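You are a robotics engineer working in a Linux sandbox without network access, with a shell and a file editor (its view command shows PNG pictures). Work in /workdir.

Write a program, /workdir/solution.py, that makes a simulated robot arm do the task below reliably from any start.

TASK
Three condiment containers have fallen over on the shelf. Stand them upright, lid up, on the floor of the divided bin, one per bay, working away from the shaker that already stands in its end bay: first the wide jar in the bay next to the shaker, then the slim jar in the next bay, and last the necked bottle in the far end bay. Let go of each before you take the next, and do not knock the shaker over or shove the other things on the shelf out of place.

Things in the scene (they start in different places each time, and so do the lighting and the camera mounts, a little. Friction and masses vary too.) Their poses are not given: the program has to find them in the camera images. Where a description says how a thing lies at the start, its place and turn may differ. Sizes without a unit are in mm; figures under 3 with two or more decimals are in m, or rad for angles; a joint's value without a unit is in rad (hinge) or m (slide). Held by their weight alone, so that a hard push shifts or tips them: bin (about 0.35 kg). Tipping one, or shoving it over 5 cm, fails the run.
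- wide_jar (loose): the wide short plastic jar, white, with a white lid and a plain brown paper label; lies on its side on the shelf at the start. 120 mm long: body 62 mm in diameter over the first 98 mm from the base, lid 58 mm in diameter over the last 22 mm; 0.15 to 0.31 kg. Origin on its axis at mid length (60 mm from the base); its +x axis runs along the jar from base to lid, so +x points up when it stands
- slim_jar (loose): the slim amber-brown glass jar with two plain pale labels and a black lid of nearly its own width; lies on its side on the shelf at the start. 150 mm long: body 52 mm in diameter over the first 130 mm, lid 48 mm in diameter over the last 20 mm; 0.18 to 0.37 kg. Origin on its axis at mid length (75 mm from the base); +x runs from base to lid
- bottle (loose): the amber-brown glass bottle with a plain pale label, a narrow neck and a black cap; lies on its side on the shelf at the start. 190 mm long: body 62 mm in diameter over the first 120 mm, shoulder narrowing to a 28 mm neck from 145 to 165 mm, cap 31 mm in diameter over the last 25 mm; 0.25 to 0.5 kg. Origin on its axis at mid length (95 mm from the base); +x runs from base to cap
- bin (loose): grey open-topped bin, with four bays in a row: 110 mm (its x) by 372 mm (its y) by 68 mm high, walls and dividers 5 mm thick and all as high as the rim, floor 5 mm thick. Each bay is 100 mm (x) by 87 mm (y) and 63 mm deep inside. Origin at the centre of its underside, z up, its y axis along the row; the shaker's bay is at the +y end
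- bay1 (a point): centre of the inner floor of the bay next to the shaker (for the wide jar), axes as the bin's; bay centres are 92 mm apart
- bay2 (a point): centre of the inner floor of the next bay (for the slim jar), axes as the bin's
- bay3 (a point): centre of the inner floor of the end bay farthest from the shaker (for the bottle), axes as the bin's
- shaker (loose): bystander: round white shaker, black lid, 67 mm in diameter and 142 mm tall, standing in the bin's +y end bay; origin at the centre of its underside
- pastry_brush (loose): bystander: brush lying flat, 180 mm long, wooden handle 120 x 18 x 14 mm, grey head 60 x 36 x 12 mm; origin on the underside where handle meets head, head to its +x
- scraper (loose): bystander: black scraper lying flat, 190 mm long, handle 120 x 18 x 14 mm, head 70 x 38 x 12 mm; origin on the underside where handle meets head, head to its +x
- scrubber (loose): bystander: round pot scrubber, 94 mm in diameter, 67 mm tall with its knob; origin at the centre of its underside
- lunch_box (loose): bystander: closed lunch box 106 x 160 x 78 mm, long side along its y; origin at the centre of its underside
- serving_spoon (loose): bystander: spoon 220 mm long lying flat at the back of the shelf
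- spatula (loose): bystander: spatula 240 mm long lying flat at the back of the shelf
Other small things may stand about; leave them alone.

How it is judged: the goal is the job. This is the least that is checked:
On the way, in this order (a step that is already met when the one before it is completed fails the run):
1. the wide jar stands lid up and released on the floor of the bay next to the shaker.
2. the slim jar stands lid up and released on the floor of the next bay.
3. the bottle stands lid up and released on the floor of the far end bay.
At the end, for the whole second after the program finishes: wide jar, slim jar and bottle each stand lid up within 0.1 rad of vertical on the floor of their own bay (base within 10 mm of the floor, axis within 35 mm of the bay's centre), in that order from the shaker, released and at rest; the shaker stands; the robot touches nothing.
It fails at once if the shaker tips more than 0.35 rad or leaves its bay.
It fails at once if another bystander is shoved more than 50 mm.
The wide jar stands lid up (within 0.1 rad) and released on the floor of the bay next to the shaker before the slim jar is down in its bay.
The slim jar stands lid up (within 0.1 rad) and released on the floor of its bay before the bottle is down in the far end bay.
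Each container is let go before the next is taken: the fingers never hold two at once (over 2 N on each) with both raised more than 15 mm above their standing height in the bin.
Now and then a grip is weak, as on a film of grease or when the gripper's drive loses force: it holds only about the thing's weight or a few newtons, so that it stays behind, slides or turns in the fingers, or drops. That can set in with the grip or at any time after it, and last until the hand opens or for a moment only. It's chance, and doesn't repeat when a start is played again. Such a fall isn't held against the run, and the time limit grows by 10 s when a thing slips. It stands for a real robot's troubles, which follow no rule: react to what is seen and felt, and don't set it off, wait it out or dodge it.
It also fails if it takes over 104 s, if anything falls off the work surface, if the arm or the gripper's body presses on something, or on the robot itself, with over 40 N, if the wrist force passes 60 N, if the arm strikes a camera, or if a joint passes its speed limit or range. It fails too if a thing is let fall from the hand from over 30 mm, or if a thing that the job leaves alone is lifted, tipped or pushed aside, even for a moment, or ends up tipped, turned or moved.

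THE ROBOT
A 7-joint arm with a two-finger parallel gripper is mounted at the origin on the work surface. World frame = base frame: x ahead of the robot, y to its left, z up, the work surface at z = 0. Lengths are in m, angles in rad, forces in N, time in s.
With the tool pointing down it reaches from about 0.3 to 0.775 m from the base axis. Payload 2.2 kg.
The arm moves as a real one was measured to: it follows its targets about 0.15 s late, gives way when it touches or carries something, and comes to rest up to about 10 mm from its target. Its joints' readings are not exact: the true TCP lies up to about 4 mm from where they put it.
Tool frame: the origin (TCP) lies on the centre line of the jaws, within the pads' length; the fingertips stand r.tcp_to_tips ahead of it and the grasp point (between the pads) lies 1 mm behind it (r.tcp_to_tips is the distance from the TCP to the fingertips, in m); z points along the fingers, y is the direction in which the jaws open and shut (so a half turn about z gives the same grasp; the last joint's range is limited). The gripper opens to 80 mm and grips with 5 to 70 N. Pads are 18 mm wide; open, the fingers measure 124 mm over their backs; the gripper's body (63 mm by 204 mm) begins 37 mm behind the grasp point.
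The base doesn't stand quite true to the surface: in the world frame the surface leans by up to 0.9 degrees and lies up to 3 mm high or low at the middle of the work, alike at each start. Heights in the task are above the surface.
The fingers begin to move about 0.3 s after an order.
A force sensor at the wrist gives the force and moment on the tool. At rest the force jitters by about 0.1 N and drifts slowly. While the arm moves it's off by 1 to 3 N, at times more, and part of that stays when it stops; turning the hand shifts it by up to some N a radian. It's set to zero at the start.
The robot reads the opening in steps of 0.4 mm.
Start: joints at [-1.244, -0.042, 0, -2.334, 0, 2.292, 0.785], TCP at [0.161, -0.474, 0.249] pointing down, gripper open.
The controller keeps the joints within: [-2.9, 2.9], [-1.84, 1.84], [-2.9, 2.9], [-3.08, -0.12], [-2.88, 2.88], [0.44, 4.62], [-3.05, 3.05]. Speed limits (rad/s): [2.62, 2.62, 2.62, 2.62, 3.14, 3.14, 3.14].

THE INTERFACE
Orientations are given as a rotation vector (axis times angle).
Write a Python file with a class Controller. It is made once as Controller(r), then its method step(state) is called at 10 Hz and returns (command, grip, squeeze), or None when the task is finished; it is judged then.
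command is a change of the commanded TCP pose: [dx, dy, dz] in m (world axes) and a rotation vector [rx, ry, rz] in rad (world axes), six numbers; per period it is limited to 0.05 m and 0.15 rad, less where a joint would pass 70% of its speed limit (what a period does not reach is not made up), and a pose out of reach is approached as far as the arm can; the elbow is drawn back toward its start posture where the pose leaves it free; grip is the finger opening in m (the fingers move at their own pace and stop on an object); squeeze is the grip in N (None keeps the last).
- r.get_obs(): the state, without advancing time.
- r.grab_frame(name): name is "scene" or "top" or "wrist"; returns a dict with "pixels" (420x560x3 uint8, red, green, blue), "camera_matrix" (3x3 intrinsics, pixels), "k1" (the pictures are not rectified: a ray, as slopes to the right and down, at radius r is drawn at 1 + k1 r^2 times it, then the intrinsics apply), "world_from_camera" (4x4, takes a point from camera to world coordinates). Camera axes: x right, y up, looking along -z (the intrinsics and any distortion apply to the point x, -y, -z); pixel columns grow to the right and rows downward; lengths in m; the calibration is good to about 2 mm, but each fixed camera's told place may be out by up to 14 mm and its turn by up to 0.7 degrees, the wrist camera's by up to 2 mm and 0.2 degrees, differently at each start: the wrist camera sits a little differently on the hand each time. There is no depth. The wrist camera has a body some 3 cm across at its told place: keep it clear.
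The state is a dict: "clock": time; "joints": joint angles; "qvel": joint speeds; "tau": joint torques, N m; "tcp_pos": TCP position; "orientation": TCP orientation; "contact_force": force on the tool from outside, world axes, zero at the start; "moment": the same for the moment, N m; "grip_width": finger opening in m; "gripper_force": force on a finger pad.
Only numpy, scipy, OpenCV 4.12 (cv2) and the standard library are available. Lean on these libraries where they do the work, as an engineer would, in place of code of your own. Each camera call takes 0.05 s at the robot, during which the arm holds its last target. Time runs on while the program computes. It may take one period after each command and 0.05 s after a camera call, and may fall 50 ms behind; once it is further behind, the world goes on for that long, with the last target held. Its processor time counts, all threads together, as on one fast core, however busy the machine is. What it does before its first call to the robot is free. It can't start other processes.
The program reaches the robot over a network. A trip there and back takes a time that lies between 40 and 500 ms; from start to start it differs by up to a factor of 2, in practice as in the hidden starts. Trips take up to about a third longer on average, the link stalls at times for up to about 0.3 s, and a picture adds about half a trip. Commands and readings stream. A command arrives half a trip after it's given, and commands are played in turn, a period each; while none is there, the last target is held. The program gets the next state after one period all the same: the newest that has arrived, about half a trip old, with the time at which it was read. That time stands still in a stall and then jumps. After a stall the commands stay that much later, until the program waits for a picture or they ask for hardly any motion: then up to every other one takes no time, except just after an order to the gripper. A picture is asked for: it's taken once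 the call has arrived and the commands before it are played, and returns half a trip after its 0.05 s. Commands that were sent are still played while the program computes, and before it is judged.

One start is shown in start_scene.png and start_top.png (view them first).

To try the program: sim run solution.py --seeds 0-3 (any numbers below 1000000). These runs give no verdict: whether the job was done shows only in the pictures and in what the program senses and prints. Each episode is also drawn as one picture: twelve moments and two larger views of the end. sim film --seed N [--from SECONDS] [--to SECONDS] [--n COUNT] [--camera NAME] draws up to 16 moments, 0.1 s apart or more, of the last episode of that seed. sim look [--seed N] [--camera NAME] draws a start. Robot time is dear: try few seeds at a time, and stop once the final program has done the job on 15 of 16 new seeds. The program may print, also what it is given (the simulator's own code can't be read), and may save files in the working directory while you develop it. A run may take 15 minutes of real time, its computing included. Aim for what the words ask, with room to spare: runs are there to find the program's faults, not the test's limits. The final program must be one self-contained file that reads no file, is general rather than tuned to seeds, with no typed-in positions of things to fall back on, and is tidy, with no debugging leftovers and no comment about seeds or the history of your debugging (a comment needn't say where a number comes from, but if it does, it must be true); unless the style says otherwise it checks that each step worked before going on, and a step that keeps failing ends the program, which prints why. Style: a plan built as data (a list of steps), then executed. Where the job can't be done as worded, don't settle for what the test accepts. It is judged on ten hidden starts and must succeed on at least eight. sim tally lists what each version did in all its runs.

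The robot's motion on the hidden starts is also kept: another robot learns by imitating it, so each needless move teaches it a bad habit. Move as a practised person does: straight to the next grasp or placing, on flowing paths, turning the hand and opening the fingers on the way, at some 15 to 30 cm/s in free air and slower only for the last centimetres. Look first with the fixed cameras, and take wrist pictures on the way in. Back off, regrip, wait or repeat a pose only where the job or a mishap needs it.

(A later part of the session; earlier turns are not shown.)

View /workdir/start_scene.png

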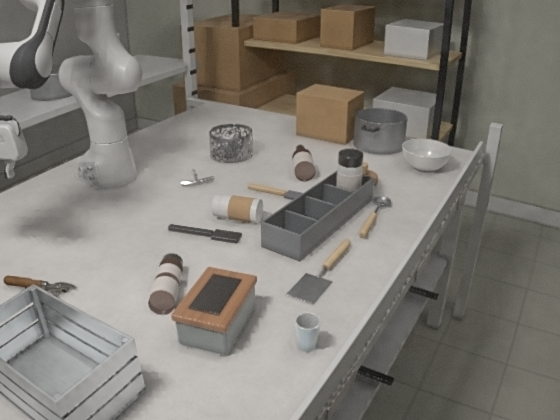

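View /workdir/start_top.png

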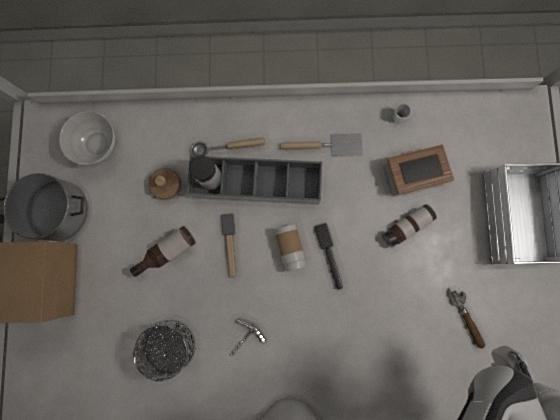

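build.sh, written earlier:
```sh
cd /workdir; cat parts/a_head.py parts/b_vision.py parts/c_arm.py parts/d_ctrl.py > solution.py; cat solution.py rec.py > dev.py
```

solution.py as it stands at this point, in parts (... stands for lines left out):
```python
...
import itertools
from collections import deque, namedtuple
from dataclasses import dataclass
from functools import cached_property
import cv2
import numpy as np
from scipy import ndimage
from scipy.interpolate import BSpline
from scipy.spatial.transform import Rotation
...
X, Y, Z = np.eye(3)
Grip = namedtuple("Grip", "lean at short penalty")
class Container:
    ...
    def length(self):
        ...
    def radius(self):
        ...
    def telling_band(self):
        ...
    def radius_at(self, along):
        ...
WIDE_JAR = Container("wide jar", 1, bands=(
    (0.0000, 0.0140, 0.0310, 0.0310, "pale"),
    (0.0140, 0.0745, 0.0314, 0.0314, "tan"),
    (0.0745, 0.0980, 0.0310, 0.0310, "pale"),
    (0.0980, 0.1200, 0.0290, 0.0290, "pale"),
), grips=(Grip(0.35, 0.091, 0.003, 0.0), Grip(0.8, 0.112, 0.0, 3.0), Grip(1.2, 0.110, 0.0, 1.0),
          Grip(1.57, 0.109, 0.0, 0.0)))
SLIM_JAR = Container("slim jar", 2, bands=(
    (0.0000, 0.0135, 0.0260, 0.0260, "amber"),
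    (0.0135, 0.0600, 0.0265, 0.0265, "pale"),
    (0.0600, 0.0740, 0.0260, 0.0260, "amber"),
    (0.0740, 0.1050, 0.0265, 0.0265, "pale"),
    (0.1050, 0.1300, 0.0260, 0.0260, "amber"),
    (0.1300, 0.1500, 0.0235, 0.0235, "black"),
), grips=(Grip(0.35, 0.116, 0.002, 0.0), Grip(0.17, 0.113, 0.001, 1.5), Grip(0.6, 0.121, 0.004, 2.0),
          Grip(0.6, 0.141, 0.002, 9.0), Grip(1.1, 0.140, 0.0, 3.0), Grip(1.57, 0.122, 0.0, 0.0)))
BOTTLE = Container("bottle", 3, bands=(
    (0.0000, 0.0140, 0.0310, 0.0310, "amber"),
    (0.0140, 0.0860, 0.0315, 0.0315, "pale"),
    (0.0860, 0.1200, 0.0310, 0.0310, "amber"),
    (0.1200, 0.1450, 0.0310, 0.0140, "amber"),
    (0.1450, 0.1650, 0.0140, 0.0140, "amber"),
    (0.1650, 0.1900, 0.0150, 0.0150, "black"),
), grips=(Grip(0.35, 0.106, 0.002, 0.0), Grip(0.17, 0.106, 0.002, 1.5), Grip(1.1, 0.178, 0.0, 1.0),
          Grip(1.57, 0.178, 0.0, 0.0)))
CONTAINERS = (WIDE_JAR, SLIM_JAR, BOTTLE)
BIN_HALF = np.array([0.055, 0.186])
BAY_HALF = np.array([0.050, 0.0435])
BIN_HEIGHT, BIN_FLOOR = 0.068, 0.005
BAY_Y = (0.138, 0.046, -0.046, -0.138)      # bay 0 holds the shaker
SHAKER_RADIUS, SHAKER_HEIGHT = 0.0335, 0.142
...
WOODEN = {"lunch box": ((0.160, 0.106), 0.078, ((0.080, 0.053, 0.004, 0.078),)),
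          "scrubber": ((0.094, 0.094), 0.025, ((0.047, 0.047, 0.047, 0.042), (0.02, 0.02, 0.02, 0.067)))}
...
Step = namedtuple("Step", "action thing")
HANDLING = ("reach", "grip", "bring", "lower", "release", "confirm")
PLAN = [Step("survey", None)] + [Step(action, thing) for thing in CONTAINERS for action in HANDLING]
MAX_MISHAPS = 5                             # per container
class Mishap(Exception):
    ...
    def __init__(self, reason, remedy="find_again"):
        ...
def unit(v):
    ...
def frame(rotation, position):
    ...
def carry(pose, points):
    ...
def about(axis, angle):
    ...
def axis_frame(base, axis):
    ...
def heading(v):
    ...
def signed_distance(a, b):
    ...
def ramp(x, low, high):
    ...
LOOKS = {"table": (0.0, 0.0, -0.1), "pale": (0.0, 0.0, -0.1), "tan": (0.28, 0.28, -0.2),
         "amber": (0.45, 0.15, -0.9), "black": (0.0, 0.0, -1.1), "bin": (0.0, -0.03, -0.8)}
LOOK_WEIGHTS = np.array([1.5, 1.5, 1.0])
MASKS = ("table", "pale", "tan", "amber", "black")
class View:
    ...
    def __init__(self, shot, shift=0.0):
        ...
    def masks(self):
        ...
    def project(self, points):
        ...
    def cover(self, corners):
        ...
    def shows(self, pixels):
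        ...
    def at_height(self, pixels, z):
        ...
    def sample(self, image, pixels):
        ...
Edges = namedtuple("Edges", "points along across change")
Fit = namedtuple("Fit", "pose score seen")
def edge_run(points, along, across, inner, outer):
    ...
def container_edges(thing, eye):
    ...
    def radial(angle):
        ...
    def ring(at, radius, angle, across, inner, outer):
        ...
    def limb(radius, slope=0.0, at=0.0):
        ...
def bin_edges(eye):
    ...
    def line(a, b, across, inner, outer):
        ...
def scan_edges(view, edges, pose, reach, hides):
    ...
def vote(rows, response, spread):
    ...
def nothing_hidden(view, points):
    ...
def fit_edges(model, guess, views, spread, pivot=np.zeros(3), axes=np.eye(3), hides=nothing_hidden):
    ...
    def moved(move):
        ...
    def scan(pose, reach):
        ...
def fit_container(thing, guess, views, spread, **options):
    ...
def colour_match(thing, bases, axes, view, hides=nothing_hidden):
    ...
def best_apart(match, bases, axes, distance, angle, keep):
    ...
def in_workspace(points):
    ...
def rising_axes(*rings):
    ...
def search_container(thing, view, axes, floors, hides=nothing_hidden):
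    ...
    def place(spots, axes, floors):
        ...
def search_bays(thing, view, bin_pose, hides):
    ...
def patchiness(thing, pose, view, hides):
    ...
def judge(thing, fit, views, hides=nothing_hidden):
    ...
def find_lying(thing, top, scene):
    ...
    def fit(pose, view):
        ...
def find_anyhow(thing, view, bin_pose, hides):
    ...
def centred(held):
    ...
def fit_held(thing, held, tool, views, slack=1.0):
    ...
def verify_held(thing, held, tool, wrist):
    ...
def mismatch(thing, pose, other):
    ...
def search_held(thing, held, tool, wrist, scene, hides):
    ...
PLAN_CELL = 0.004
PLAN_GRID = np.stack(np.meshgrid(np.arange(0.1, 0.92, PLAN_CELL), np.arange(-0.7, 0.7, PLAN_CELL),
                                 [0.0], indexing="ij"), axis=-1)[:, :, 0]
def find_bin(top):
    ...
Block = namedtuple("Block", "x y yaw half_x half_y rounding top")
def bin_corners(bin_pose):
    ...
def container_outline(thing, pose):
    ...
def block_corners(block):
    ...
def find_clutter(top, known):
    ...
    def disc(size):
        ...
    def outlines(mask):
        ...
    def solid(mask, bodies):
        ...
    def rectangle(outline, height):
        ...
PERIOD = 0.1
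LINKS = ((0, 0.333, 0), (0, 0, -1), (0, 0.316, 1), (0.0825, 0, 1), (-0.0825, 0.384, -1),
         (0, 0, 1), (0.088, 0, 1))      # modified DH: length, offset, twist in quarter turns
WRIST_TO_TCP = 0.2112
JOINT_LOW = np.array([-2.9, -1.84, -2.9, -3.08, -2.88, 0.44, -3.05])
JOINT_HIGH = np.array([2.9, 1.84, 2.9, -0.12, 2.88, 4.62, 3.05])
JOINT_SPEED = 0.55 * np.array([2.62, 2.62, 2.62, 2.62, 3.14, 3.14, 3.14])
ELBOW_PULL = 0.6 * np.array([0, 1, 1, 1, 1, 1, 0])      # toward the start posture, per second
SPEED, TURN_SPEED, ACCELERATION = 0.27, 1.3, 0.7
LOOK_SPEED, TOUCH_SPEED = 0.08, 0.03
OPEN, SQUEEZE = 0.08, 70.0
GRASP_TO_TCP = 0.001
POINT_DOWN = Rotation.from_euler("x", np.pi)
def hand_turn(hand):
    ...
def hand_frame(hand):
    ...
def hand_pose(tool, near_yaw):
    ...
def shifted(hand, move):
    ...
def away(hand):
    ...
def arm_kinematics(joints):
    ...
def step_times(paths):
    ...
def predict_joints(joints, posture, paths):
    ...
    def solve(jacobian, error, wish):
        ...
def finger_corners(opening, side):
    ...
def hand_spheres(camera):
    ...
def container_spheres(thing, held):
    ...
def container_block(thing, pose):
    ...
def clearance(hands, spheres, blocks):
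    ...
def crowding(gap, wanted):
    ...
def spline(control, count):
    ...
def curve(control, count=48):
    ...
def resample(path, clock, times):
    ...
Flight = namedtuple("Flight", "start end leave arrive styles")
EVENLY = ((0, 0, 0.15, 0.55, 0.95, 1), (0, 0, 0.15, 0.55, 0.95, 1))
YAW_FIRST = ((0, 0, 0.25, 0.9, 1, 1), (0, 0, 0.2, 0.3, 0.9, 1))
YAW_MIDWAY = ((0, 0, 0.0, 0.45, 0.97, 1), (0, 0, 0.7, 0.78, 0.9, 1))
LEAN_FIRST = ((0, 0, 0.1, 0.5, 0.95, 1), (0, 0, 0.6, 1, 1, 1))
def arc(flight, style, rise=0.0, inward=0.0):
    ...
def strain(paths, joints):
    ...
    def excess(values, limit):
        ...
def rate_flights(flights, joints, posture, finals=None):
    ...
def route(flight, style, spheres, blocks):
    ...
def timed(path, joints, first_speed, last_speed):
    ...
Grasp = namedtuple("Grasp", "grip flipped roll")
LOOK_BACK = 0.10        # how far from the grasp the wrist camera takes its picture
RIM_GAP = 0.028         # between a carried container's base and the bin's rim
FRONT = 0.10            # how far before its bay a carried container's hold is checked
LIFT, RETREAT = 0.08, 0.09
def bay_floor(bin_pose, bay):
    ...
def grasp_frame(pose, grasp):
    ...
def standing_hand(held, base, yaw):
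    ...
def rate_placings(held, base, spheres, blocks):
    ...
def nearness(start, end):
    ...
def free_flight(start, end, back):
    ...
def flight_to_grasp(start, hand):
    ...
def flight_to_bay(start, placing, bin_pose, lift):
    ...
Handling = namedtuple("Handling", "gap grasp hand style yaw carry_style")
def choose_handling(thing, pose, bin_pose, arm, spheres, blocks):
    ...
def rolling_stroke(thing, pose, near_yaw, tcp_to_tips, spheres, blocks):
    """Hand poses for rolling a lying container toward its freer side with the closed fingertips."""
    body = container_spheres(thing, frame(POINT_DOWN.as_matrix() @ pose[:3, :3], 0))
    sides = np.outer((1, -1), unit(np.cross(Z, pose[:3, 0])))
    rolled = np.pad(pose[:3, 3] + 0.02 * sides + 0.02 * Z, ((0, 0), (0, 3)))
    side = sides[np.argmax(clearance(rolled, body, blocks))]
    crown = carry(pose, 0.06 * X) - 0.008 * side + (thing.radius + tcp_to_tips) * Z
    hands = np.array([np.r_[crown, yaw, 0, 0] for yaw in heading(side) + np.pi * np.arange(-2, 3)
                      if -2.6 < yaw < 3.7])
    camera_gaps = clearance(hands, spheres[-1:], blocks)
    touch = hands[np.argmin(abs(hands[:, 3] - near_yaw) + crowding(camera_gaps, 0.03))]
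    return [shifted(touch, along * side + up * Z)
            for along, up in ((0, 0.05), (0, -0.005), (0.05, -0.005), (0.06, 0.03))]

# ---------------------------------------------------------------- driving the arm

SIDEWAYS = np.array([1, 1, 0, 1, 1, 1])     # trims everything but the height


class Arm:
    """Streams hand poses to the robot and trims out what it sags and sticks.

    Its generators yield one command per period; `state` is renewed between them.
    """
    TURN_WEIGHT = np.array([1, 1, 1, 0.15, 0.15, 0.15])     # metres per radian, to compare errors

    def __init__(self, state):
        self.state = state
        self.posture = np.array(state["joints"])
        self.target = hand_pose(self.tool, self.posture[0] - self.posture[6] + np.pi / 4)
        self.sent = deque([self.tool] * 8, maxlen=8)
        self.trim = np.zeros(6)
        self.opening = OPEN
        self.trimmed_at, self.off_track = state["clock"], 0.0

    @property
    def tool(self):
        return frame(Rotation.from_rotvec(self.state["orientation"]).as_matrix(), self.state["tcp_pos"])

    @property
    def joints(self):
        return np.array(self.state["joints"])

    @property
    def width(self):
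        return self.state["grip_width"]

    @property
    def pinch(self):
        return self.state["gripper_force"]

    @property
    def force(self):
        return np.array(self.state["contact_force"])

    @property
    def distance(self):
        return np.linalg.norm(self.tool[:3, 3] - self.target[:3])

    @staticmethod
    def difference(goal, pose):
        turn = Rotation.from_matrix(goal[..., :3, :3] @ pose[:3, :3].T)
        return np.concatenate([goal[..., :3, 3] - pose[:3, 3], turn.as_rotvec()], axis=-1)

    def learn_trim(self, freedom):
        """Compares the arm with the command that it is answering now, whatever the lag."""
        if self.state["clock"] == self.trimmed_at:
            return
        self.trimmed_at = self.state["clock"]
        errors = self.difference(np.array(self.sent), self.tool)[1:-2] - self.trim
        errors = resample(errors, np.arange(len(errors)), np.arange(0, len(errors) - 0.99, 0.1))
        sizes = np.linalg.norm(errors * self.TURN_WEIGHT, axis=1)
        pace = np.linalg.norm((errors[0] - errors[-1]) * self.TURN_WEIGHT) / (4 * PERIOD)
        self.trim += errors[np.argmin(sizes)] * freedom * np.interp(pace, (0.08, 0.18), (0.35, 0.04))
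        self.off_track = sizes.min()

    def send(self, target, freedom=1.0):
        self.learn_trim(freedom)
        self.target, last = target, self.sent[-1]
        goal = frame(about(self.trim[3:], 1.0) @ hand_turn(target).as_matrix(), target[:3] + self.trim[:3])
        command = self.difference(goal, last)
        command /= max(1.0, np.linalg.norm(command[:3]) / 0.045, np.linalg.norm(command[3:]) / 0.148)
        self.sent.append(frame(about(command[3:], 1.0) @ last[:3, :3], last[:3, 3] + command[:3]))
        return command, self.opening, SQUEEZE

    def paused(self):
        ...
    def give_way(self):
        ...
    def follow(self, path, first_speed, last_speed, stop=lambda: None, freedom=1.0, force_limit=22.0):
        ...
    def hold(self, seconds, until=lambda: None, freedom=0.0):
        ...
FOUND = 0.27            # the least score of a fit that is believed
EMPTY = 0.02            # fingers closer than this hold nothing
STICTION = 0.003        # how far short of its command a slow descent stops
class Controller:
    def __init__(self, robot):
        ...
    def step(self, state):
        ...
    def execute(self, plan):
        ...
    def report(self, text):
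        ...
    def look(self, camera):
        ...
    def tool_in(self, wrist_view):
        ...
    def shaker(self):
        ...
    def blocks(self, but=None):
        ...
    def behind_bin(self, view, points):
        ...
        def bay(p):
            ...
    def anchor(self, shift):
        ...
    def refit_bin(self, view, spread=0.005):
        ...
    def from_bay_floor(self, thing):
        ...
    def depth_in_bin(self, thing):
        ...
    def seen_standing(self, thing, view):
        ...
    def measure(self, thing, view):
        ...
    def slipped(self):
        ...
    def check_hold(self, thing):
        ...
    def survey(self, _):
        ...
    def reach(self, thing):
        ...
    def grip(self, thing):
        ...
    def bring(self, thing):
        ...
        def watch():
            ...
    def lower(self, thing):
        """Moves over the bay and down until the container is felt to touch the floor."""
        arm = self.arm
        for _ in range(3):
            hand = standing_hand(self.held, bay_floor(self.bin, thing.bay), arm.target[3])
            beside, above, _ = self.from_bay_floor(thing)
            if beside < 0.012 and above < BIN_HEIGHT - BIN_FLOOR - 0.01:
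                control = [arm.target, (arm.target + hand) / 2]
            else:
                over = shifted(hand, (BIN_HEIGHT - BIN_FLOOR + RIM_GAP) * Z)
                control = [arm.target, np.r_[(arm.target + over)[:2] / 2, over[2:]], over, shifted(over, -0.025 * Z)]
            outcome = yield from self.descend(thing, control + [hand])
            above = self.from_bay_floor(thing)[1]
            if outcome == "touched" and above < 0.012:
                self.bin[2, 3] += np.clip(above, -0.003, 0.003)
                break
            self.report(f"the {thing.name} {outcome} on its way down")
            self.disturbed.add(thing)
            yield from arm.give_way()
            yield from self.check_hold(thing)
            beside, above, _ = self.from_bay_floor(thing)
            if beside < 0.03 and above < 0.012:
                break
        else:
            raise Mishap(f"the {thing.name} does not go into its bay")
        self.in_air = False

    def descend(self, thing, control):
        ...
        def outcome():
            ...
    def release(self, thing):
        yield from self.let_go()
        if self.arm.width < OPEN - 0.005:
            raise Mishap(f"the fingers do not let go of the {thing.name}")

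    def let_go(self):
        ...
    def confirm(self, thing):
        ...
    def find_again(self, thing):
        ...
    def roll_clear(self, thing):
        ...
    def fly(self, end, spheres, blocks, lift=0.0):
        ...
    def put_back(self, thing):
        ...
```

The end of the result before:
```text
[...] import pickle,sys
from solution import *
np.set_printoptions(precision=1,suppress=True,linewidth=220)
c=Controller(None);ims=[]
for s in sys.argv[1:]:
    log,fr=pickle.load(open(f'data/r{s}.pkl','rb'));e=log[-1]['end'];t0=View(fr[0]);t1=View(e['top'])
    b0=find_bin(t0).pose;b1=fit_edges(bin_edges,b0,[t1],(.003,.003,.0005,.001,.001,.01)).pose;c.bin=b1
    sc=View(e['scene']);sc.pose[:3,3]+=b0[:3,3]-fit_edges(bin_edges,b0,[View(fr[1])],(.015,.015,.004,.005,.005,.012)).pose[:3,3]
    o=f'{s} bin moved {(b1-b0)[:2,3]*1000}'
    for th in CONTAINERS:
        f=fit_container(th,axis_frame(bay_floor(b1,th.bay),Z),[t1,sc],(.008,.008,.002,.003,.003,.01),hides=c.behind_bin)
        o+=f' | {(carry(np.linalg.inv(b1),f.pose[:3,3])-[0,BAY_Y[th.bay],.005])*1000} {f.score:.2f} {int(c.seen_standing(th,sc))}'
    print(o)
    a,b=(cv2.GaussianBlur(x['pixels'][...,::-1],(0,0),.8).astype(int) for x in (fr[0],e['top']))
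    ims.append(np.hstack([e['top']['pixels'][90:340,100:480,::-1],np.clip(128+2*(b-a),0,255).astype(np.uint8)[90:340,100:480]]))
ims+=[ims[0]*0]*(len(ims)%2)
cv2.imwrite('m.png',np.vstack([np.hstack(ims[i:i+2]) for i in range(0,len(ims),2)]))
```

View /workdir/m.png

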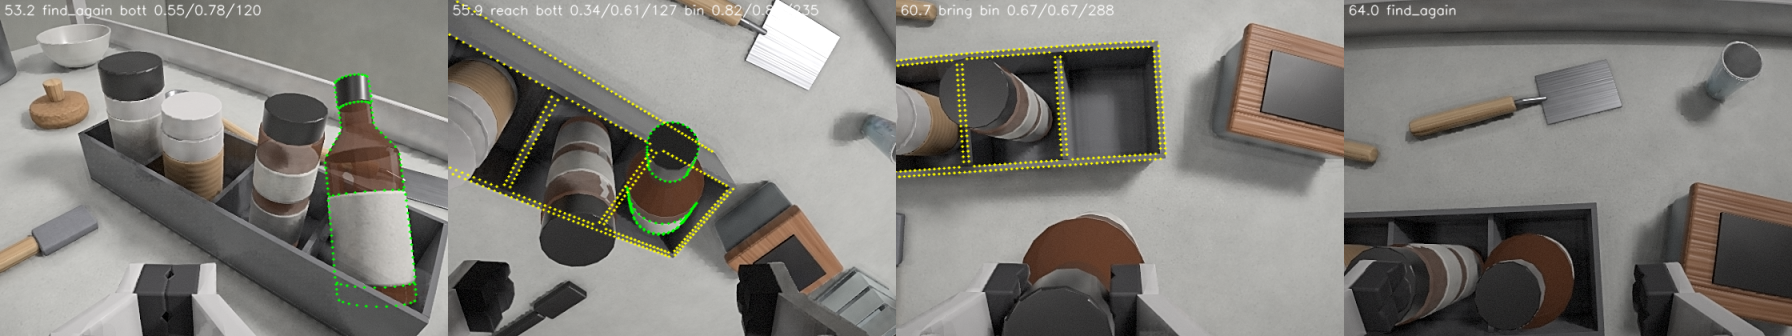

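```bash
cd /workdir && python3 - <<'E'
def sub(p,pairs):
    s=open(p).read()
    for a,b in pairs:
        assert s.count(a)==1,(p,a,s.count(a)); s=s.replace(a,b)
    open(p,'w').write(s)
sub('parts/d_ctrl.py',[
('''        self.off_track = sizes.min()
''','''        self.off_track = sizes.min()
        lost = self.trim - self.trim.clip(-self.MAX_TRIM, self.MAX_TRIM)
        if lost.any():      # more than sag can explain: the robot has cut a command short
            self.trim -= lost
            self.sent.extend([self.moved(pose, -lost) for pose in self.sent])
'''),
('''    def learn_trim(self''','''    @staticmethod
    def moved(pose, move):
        return frame(about(move[3:], 1.0) @ pose[:3, :3], pose[:3, 3] + move[:3])

    def learn_trim(self'''),
('''        goal = frame(about(self.trim[3:], 1.0) @ hand_turn(target).as_matrix(), target[:3] + self.trim[:3])
        command = self.difference(goal, last)
''','''        command = self.difference(self.moved(hand_frame(target), self.trim), last)
'''),
('''        self.sent.append(frame(about(command[3:], 1.0) @ last[:3, :3], last[:3, 3] + command[:3]))''','''        self.sent.append(self.moved(last, command))'''),
('''# metres per radian, to compare errors
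''','''# metres per radian, to compare errors
    MAX_TRIM = np.array([0.012, 0.012, 0.008, 0.06, 0.06, 0.06])
'''),
('''            yield from arm.give_way()
            yield from self.check_hold''','''            if outcome == "touched":
                yield from arm.give_way()
            yield from self.check_hold'''),
('self.arm.width < OPEN - 0.005','self.arm.width < self.held_width + 0.008'),
])
E
sh build.sh; python3 -m pyflakes solution.py; awk 'length>110{print FILENAME":"FNR": "length}' parts/*.py; wc solution.py; cat parts/d_ctrl.py
```

```text
parts/b_vision.py:157: 126
parts/b_vision.py:419: 111
parts/b_vision.py:465: 113
parts/c_arm.py:84: 111
parts/c_arm.py:87: 118
parts/c_arm.py:211: 113
parts/c_arm.py:299: 111
parts/d_ctrl.py:240: 113
parts/d_ctrl.py:372: 112
parts/d_ctrl.py:390: 117
parts/d_ctrl.py:461: 116
parts/d_ctrl.py:463: 119
parts/d_ctrl.py:483: 114
parts/d_ctrl.py:488: 112
 1548  9155 76762 solution.py

# ---------------------------------------------------------------- driving the arm

SIDEWAYS = np.array([1, 1, 0, 1, 1, 1])     # trims everything but the height


class Arm:
    """Streams hand poses to the robot and trims out what it sags and sticks.

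    Its generators yield one command per period; `state` is renewed between them.
    """
    TURN_WEIGHT = np.array([1, 1, 1, 0.15, 0.15, 0.15])     # metres per radian, to compare errors
    MAX_TRIM = np.array([0.012, 0.012, 0.008, 0.06, 0.06, 0.06])

    def __init__(self, state):
        self.state = state
        self.posture = np.array(state["joints"])
        self.target = hand_pose(self.tool, self.posture[0] - self.posture[6] + np.pi / 4)
        self.sent = deque([self.tool] * 8, maxlen=8)
        self.trim = np.zeros(6)
        self.opening = OPEN
        self.trimmed_at, self.off_track = state["clock"], 0.0

    @property
    def tool(self):
        return frame(Rotation.from_rotvec(self.state["orientation"]).as_matrix(), self.state["tcp_pos"])

    @property
    def joints(self):
        return np.array(self.state["joints"])

    @property
    def width(self):
        return self.state["grip_width"]

    @property
    def pinch(self):
        return self.state["gripper_force"]

    @property
    def force(self):
        return np.array(self.state["contact_force"])

    @property
    def distance(self):
        return np.linalg.norm(self.tool[:3, 3] - self.target[:3])

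    @staticmethod
    def difference(goal, pose):
        turn = Rotation.from_matrix(goal[..., :3, :3] @ pose[:3, :3].T)
        return np.concatenate([goal[..., :3, 3] - pose[:3, 3], turn.as_rotvec()], axis=-1)

    @staticmethod
    def moved(pose, move):
        return frame(about(move[3:], 1.0) @ pose[:3, :3], pose[:3, 3] + move[:3])

    def learn_trim(self, freedom):
        """Compares the arm with the command that it is answering now, whatever the lag."""
        if self.state["clock"] == self.trimmed_at:
            return
        self.trimmed_at = self.state["clock"]
        errors = self.difference(np.array(self.sent), self.tool)[1:-2] - self.trim
        errors = resample(errors, np.arange(len(errors)), np.arange(0, len(errors) - 0.99, 0.1))
        sizes = np.linalg.norm(errors * self.TURN_WEIGHT, axis=1)
        pace = np.linalg.norm((errors[0] - errors[-1]) * self.TURN_WEIGHT) / (4 * PERIOD)
        self.trim += errors[np.argmin(sizes)] * freedom * np.interp(pace, (0.08, 0.18), (0.35, 0.04))
        self.off_track = sizes.min()
        lost = self.trim - self.trim.clip(-self.MAX_TRIM, self.MAX_TRIM)
        if lost.any():      # more than sag can explain: the robot has cut a command short
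            self.trim -= lost
            self.sent.extend([self.moved(pose, -lost) for pose in self.sent])

    def send(self, target, freedom=1.0):
        self.learn_trim(freedom)
        self.target, last = target, self.sent[-1]
        command = self.difference(self.moved(hand_frame(target), self.trim), last)
        command /= max(1.0, np.linalg.norm(command[:3]) / 0.045, np.linalg.norm(command[3:]) / 0.148)
        self.sent.append(self.moved(last, command))
        return command, self.opening, SQUEEZE

    def paused(self):
        """Notes that the commands sent so far have all been played."""
        self.sent.extend([self.sent[-1]] * 5)
        self.trimmed_at = self.state["clock"]

    def give_way(self):
        """Takes the target back to where the hand is, so that it stops pressing."""
        self.trim[:] = 0
        yield self.send(hand_pose(self.tool, self.target[3]), freedom=0.0)

    def follow(self, path, first_speed, last_speed, stop=lambda: None, freedom=1.0, force_limit=22.0):
        """Moves along a path; ends early with the reason if `stop` gives one."""
        coarse = np.unique(np.r_[0:len(path):3, len(path) - 1])
        joints = predict_joints(self.joints, self.posture, path[None, coarse])[0]
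        targets = timed(path, resample(joints, coarse, np.arange(len(path))), first_speed, last_speed)
        if len(targets) * PERIOD > 12:
            raise Mishap("the place is out of the arm's reach", remedy=None)
        rest = self.force
        for target in targets:
            yield self.send(target, freedom)
            if np.linalg.norm(self.force - rest) > force_limit and np.linalg.norm(self.force) > force_limit:
                yield from self.give_way()
                raise Mishap("the hand met something on its way")
            if reason := stop():
                return reason
        return None

    def hold(self, seconds, until=lambda: None, freedom=0.0):
        """Keeps the target until `until` gives a reason, or for `seconds` at most."""
        for _ in range(round(seconds / PERIOD)):
            yield self.send(self.target, freedom)
            if reason := until():
                return reason
        return None


# ---------------------------------------------------------------- the steps

FOUND = 0.27            # the least score of a fit that is believed
EMPTY = 0.02            # fingers closer than this hold nothing
STICTION = 0.003        # how far short of its command a slow descent stops


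class Controller:
    def __init__(self, robot):
        self.robot = robot
        self.commands = self.execute(PLAN)
        self.arm = self.home = self.mount = self.spheres = None
        self.camera_shift = {"top": np.zeros(3), "scene": np.zeros(3), "wrist": np.zeros(3)}
        self.anchored = False       # whether the wrist camera has corrected the fixed ones yet
        self.bin, self.clutter, self.poses = None, [], {}
        self.placed, self.disturbed = set(), set()
        self.handling = None
        self.held = self.held_width = None      # the container in the tool frame, and its width
        self.in_air = False

    def step(self, state):
        if self.arm is None:
            self.arm = Arm(state)
            self.home = self.arm.target
        self.arm.state = state
        return next(self.commands, None)

    def execute(self, plan):
        todo, mishaps = deque(plan), dict.fromkeys(CONTAINERS, 0)
        while todo:
            action, thing = todo.popleft()
            if thing in self.placed:
                continue
            try:
                yield from getattr(self, action)(thing)
            except Mishap as mishap:
                self.report(f"{action} failed: {mishap}")
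                if thing is None or mishap.remedy is None or mishaps[thing] == MAX_MISHAPS:
                    self.report("giving up")
                    return
                mishaps[thing] += 1
                todo = deque([Step(again, thing) for again in (mishap.remedy, *HANDLING)]
                             + [step for step in todo if step.thing is not thing])
        self.report("all three containers stand in their bays")

    def report(self, text):
        print(f"{self.arm.state['clock']:.1f} s: {text}")

    # ---- what is known of the scene

    def look(self, camera):
        view = View(self.robot.grab_frame(camera), self.camera_shift[camera])
        self.arm.paused()
        if camera == "wrist" and self.mount is not None:
            for side in (-1, 1):
                view.cover(carry(self.tool_in(view), finger_corners(self.arm.width - 0.004, side)))
        return view

    def tool_in(self, wrist_view):
        return wrist_view.pose @ np.linalg.inv(self.mount)

    def shaker(self):
        """A block that holds the shaker wherever it stands in its bay."""
        x, y, z = bay_floor(self.bin, 0)
        return Block(x, y, heading(self.bin[:3, 0]), *(BAY_HALF - SHAKER_RADIUS) * 0.7, SHAKER_RADIUS,
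                     z + SHAKER_HEIGHT)

    def blocks(self, but=None):
        x, y, z = self.bin[:3, 3]
        return [Block(x, y, heading(self.bin[:3, 0]), *BIN_HALF, 0.0, z + BIN_HEIGHT), self.shaker(),
                *(container_block(thing, pose) for thing, pose in self.poses.items() if thing is not but),
                *self.clutter]

    def behind_bin(self, view, points):
        """Which of the points the bin's walls hide from a camera."""
        def bay(p):
            inside = (abs(p[:, :2]) < BIN_HALF).all(axis=1)
            return np.where(inside, np.floor(p[:, 1] / (BAY_Y[0] - BAY_Y[1])), np.inf)

        local, eye = (carry(np.linalg.inv(self.bin), p) for p in (points, view.eye))
        at_rim = local + (eye - local) * ((BIN_HEIGHT - local[:, 2:]) / (eye[2] - local[:, 2:]))
        return (local[:, 2] < BIN_HEIGHT) & (bay(local) != bay(at_rim))

    def anchor(self, shift):
        """Moves all that the fixed cameras saw by the error that the wrist camera shows in them."""
        for pose in (self.bin, *self.poses.values()):
            pose[:3, 3] += shift
        self.clutter = [b._replace(x=b.x + shift[0], y=b.y + shift[1], top=b.top + shift[2])
                        for b in self.clutter]
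        self.camera_shift["top"] += shift
        self.camera_shift["scene"] += shift
        self.anchored = True

    def refit_bin(self, view, spread=0.005):
        """Corrects the bin's pose from a picture, if that shows enough of it."""
        shaker = block_corners(self.shaker()._replace(half_x=0, half_y=0, rounding=0.028))
        view.cover(np.maximum(shaker, (-np.inf, -np.inf, BIN_HEIGHT)))
        for thing, pose in self.poses.items():
            outline = container_outline(thing, pose)
            outline[:, 2] = outline[:, 2].clip(min=BIN_HEIGHT if thing in self.placed else 0)
            view.cover(outline)
        fit = fit_edges(bin_edges, self.bin, [view], (spread, spread, 0.001, 0.002, 0.002, 0.008))
        if self.disturbed and fit.seen >= 60 and fit.score < 0.7:       # it may have been pushed
            wide = fit_edges(bin_edges, self.bin, [view], (0.015, 0.015, 0.001, 0.002, 0.002, 0.08))
            fit = wide if wide.score > fit.score + 0.1 else fit
        if fit.seen >= 25 and fit.score > 0.5:
            self.bin = fit.pose

    def from_bay_floor(self, thing):
        """How far a container's base is beside and above its bay's centre, and its tilt."""
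        pose = np.linalg.inv(self.bin) @ self.poses[thing]
        x, y, z = pose[:3, 3] - (0, BAY_Y[thing.bay], BIN_FLOOR)
        return np.hypot(x, y), z, np.arccos(np.clip(pose[2, 0], -1, 1))

    def depth_in_bin(self, thing):
        """How far a container must rise before it can move over the bin's rim."""
        outline = carry(np.linalg.inv(self.bin), container_outline(thing, self.poses[thing]))
        inside = (abs(outline[:, :2]) < BIN_HALF).all(axis=1)
        return (BIN_HEIGHT - outline[inside, 2]).max(initial=0.0)

    def seen_standing(self, thing, view):
        """Whether a picture shows the container upright on the floor of its bay."""
        guess = axis_frame(bay_floor(self.bin, thing.bay), Z)
        fit = fit_container(thing, guess, [view], (0.008, 0.008, 0.003, 0.03, 0.03, 0.01), hides=self.behind_bin)
        colours = colour_match(thing, fit.pose[None, :3, 3], fit.pose[None, :3, 0], view, self.behind_bin)[0]
        if fit.seen < 50 or fit.score < 0.5 or colours < 0.25:
            return False
        self.poses[thing] = fit.pose
        beside, above, tilt = self.from_bay_floor(thing)
        return beside < 0.035 and abs(above) < 0.015 and tilt < 0.1

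    def measure(self, thing, view):
        """Fits the container in a wrist picture; returns how far it is from where it was thought."""
        guess, hides = self.poses[thing], self.behind_bin
        spread = (0.01, 0.01, 0.008, 0.08, 0.08, 0.1) if thing in self.disturbed else (
            0.011, 0.011, 0.004, 0.02, 0.02, 0.07)
        fit = fit_container(thing, guess, [view], spread, hides=hides)
        doubtful, fit = fit.score < 0.62, judge(thing, fit, [view], hides)
        if doubtful or fit.score < 0.4:
            fit = max(fit, find_anyhow(thing, view, self.bin, hides), key=lambda f: f.score)
        if fit.score < FOUND:
            raise Mishap(f"the {thing.name} is not where it was seen")
        mark, axis = np.mean(thing.telling_band[:2]) * X, fit.pose[:3, 0]
        shift, turn = carry(fit.pose, mark) - carry(guess, mark), np.arccos(min(axis @ guess[:3, 0], 1))
        if not self.anchored and thing not in self.disturbed:
            self.anchor(shift)
        swing = Rotation.align_vectors(axis, guess[:3, 0])[0].as_matrix()
        self.poses[thing] = (frame(swing @ guess[:3, :3], fit.pose[:3, 3]) if turn < 0.3
                             else axis_frame(fit.pose[:3, 3], axis))
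        return np.linalg.norm(shift), turn

    def slipped(self):
        return "slipped" if abs(self.arm.width - self.held_width) > 0.003 else None

    def check_hold(self, thing):
        """Measures how the container sits in the fingers, and the bin beyond it."""
        if self.slipped():
            yield from self.arm.hold(0.3)
            yield from self.arm.hold(1.0, lambda: self.arm.width < EMPTY or self.arm.pinch > 2)
        if self.arm.width < EMPTY:
            raise Mishap(f"the {thing.name} slipped out of the fingers")
        wrist = self.look("wrist")
        tool = self.tool_in(wrist)
        near = verify_held(thing, self.held, tool, wrist)
        pose = near.pose
        if near.score < 0.45 or mismatch(thing, pose, tool @ self.held) > 0.006 or self.slipped():
            guess = np.linalg.inv(tool) @ near.pose
            scene, wrist = self.look("scene"), self.look("wrist")
            tool = self.tool_in(wrist)
            found, pose = search_held(thing, guess, tool, wrist, scene, self.behind_bin), tool @ self.held
            if found.score > 0.2 and mismatch(thing, found.pose, pose) > 0.008:
                self.report(f"the {thing.name} has moved in the fingers")
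                pose = found.pose
            elif found.score < 0.2 and near.score < 0.3:
                raise Mishap(f"the {thing.name} cannot be made out in the fingers")
        self.held, self.held_width = centred(np.linalg.inv(tool) @ pose), self.arm.width
        self.poses[thing] = tool @ self.held
        self.refit_bin(wrist)

    # ---- the steps of the plan

    def survey(self, _):
        """Finds the bin, the containers and the clutter with the fixed cameras."""
        top, scene, wrist = (self.look(camera) for camera in ("top", "scene", "wrist"))
        self.mount = np.linalg.inv(self.arm.tool) @ wrist.pose
        self.spheres = hand_spheres(self.mount[:3, 3])
        found = find_bin(top)
        if found.score < 0.3:
            raise Mishap("the top camera does not show the bin")
        self.bin = found.pose
        found = fit_edges(bin_edges, self.bin, [scene], (0.015, 0.015, 0.004, 0.005, 0.005, 0.012))
        self.camera_shift["scene"] = self.bin[:3, 3] - found.pose[:3, 3]
        scene.pose[:3, 3] += self.camera_shift["scene"]
        for thing in CONTAINERS:
            fits = find_lying(thing, top, scene)
            if not fits or fits[0].score < FOUND:
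                raise Mishap(f"the top camera does not show the {thing.name}")
            self.poses[thing] = fits[0].pose
        self.clutter = find_clutter(top, [bin_corners(self.bin), *(
            container_outline(thing, pose) for thing, pose in self.poses.items())])
        yield from ()

    def reach(self, thing):
        """Flies to just short of the grasp and measures the container with the wrist camera."""
        arm = self.arm
        for _ in range(4):
            self.handling = choose_handling(thing, self.poses[thing], self.bin, arm, self.spheres,
                                            self.blocks(but=thing))
            path = route(flight_to_grasp(arm.target, self.handling.hand), self.handling.style,
                         self.spheres, self.blocks())
            yield from arm.follow(path, LOOK_SPEED, LOOK_SPEED)
            view = self.look("wrist")
            shift, turn = self.measure(thing, view)
            if shift < (0.008 if thing in self.disturbed else 0.04) and turn < 0.3:
                break
            self.disturbed.add(thing)
        else:
            raise Mishap(f"the {thing.name} does not stay where it is seen")
        self.refit_bin(view)
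        if thing in self.disturbed and self.handling.gap < -0.004:
            raise Mishap(f"there is no room for a finger beside the {thing.name}",
                         remedy="roll_clear" if abs(self.poses[thing][2, 0]) < 0.2 else None)

    def grip(self, thing):
        arm, grasp = self.arm, self.handling.grasp
        hand = hand_pose(grasp_frame(self.poses[thing], grasp), arm.target[3])
        back = away(hand)
        above = (arm.target - hand)[:3] @ back * back
        path = curve([arm.target, shifted(hand, 0.65 * above), shifted(hand, 0.35 * above), hand])
        arm.trim[2] = -STICTION
        yield from arm.follow(path, LOOK_SPEED, TOUCH_SPEED, freedom=SIDEWAYS, force_limit=12.0)
        if arm.off_track > 0.003 or not 0.003 < arm.distance < 0.013:
            yield from arm.hold(1.0, lambda: arm.distance < 0.003, freedom=1.0)
        arm.opening = 0.0
        yield from arm.hold(0.4, freedom=1.0)
        wanted = 2 * thing.radius_at(grasp.grip.at)
        firm = yield from arm.hold(1.0, lambda: arm.pinch > 0.5 * SQUEEZE)
        if abs(arm.width - wanted) > 0.006 or not firm:
            raise Mishap(f"the fingers hold {arm.width * 1000:.0f} mm with {arm.pinch:.0f} N")
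        self.held, self.held_width = centred(np.linalg.inv(arm.tool) @ self.poses[thing]), arm.width

    def bring(self, thing):
        """Lifts the container and turns it upright on the way to the front of its bay."""
        arm = self.arm
        lift = LIFT + self.depth_in_bin(thing)
        self.in_air = True

        def watch():
            if not self.slipped():
                self.poses[thing] = arm.tool @ self.held
            return self.slipped()

        for _ in range(4):
            placing = standing_hand(self.held, bay_floor(self.bin, thing.bay), self.handling.yaw)
            path = route(flight_to_bay(arm.target, placing, self.bin, lift), self.handling.carry_style,
                         np.vstack([self.spheres, container_spheres(thing, self.held)]), self.blocks(but=thing))
            interrupted = yield from arm.follow(path, TOUCH_SPEED, LOOK_SPEED, watch)
            yield from self.check_hold(thing)
            if not interrupted and (hand_frame(arm.target) @ self.held)[2, 0] > np.cos(0.15):
                return
            lift = 0.01 + self.depth_in_bin(thing)
        raise Mishap(f"the {thing.name} keeps turning in the fingers")

    def lower(self, thing):
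        """Moves over the bay and down until the container is felt to touch the floor."""
        arm = self.arm
        for _ in range(3):
            hand = standing_hand(self.held, bay_floor(self.bin, thing.bay), arm.target[3])
            beside, above, _ = self.from_bay_floor(thing)
            if beside < 0.012 and above < BIN_HEIGHT - BIN_FLOOR - 0.01:
                control = [arm.target, (arm.target + hand) / 2]
            else:
                over = shifted(hand, (BIN_HEIGHT - BIN_FLOOR + RIM_GAP) * Z)
                control = [arm.target, np.r_[(arm.target + over)[:2] / 2, over[2:]], over, shifted(over, -0.025 * Z)]
            outcome = yield from self.descend(thing, control + [hand])
            above = self.from_bay_floor(thing)[1]
            if outcome == "touched" and above < 0.012:
                self.bin[2, 3] += np.clip(above, -0.003, 0.003)
                break
            self.report(f"the {thing.name} {outcome} on its way down")
            self.disturbed.add(thing)
            if outcome == "touched":
                yield from arm.give_way()
            yield from self.check_hold(thing)
            beside, above, _ = self.from_bay_floor(thing)
            if beside < 0.03 and above < 0.012:
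                break
        else:
            raise Mishap(f"the {thing.name} does not go into its bay")
        self.in_air = False

    def descend(self, thing, control):
        """Follows control poses down and a little beyond, until the load rests on something."""
        arm, forces = self.arm, [self.arm.force[2]]

        def outcome():
            if self.slipped():
                return "slipped"
            self.poses[thing] = arm.tool @ self.held
            forces.append(arm.force[2])
            near = arm.tool[2, 3] < control[-1][2] + 0.01
            return "touched" if forces[-1] - np.median(forces) > (2.5 if near else 6.0) else None

        result = yield from arm.follow(curve(control[:-1] + [shifted(control[-1], -0.005 * Z)]),
                                       LOOK_SPEED, TOUCH_SPEED, outcome, freedom=SIDEWAYS)
        for _ in range(12):
            if result:
                return result
            yield arm.send(shifted(arm.target, -0.0015 * Z), freedom=0.0)
            result = outcome()
        return result or "met nothing"

    def release(self, thing):
        yield from self.let_go()
        if self.arm.width < self.held_width + 0.008:
            raise Mishap(f"the fingers do not let go of the {thing.name}")

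    def let_go(self):
        arm = self.arm
        arm.opening = OPEN
        yield from arm.hold(0.4)
        yield from arm.follow(np.linspace(arm.target, shifted(arm.target, RETREAT * away(arm.target)), 16),
                              TOUCH_SPEED, LOOK_SPEED, freedom=0.0)

    def confirm(self, thing):
        """Checks that the container stands in its bay."""
        view = self.look("wrist")
        if not self.seen_standing(thing, view) and not self.seen_standing(thing, self.look("scene")):
            raise Mishap(f"the {thing.name} does not stand in its bay")
        self.placed.add(thing)
        self.refit_bin(view, spread=0.003)
        yield from ()

    def find_again(self, thing):
        """Frees the hand and looks for the container: from here, from above, then from aside."""
        arm = self.arm
        self.disturbed.add(thing)
        if self.in_air and arm.width > EMPTY:
            yield from self.put_back(thing)
        self.in_air = False
        if arm.tool[2, 3] < 0.1 or arm.width > EMPTY and arm.opening < OPEN:
            yield from self.let_go()
        arm.opening = OPEN
        x, y, _ = carry(self.poses[thing], thing.length / 2 * X)
        above = np.array([x, y, 0.3, np.clip(arm.target[3], heading((x, y)) - 1.5, heading((x, y)) + 2.5), 0, -0.2])
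        above[:2] -= 0.02 * about(Z, above[3])[:2, 0]
        for vantage, cameras in ((None, ["wrist"]), (above, ["wrist", "scene", "top"]), (self.home, ["top", "scene"])):
            if vantage is not None:
                yield from self.fly(vantage, self.spheres, self.blocks())
            for camera in cameras:
                view = self.look(camera)
                if self.seen_standing(thing, view):
                    self.placed.add(thing)
                    return
                for other in self.poses.keys() - {thing}:
                    view.cover(container_outline(other, self.poses[other]))
                fit = find_anyhow(thing, view, self.bin, self.behind_bin)
                if fit.score > FOUND + 0.08 and fit.seen > 60:
                    self.poses[thing] = axis_frame(fit.pose[:3, 3], fit.pose[:3, 0])
                    return
        raise Mishap(f"the {thing.name} is nowhere to be seen", remedy=None)

    def roll_clear(self, thing):
        """Rolls a container that lies hard against something far enough away for a finger."""
        arm = self.arm
        above, pressed, rolled, clear = rolling_stroke(
            thing, self.poses[thing], arm.target[3], self.robot.tcp_to_tips, self.spheres, self.blocks(but=thing))
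        arm.opening = 0.0
        yield from self.fly(above, self.spheres, self.blocks())
        arm.trim[2] = 0.0
        yield from arm.follow(np.linspace(above, pressed, 16), LOOK_SPEED, TOUCH_SPEED, freedom=SIDEWAYS)
        yield from arm.follow(curve([pressed, (pressed + rolled) / 2, rolled, clear]), TOUCH_SPEED, TOUCH_SPEED,
                              freedom=0.0)
        arm.opening = OPEN
        self.poses[thing][:3, 3] += (rolled - pressed)[:3] / 2

    def fly(self, end, spheres, blocks, lift=0.0):
        arm = self.arm
        lift = max(lift, np.clip(end[2] - arm.target[2], 0.02, 0.1))
        flight = free_flight(arm.target, end, 0.2 * Z)._replace(leave=lift * Z)
        style = rate_flights([flight], arm.joints, arm.posture)[1][0]
        yield from arm.follow(route(flight, style, spheres, blocks), TOUCH_SPEED, LOOK_SPEED)

    def put_back(self, thing):
        """Lays a badly held container down where it was taken from."""
        hand = self.handling.hand
        spheres = np.vstack([self.spheres, container_spheres(thing, self.held)])
        yield from self.fly(shifted(hand, 0.15 * Z), spheres, self.blocks(but=thing),
                            lift=2 * self.depth_in_bin(thing) + 0.04)
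        self.held_width = self.arm.width
        yield from self.descend(thing, [self.arm.target, shifted(hand, 0.06 * Z), hand])
```

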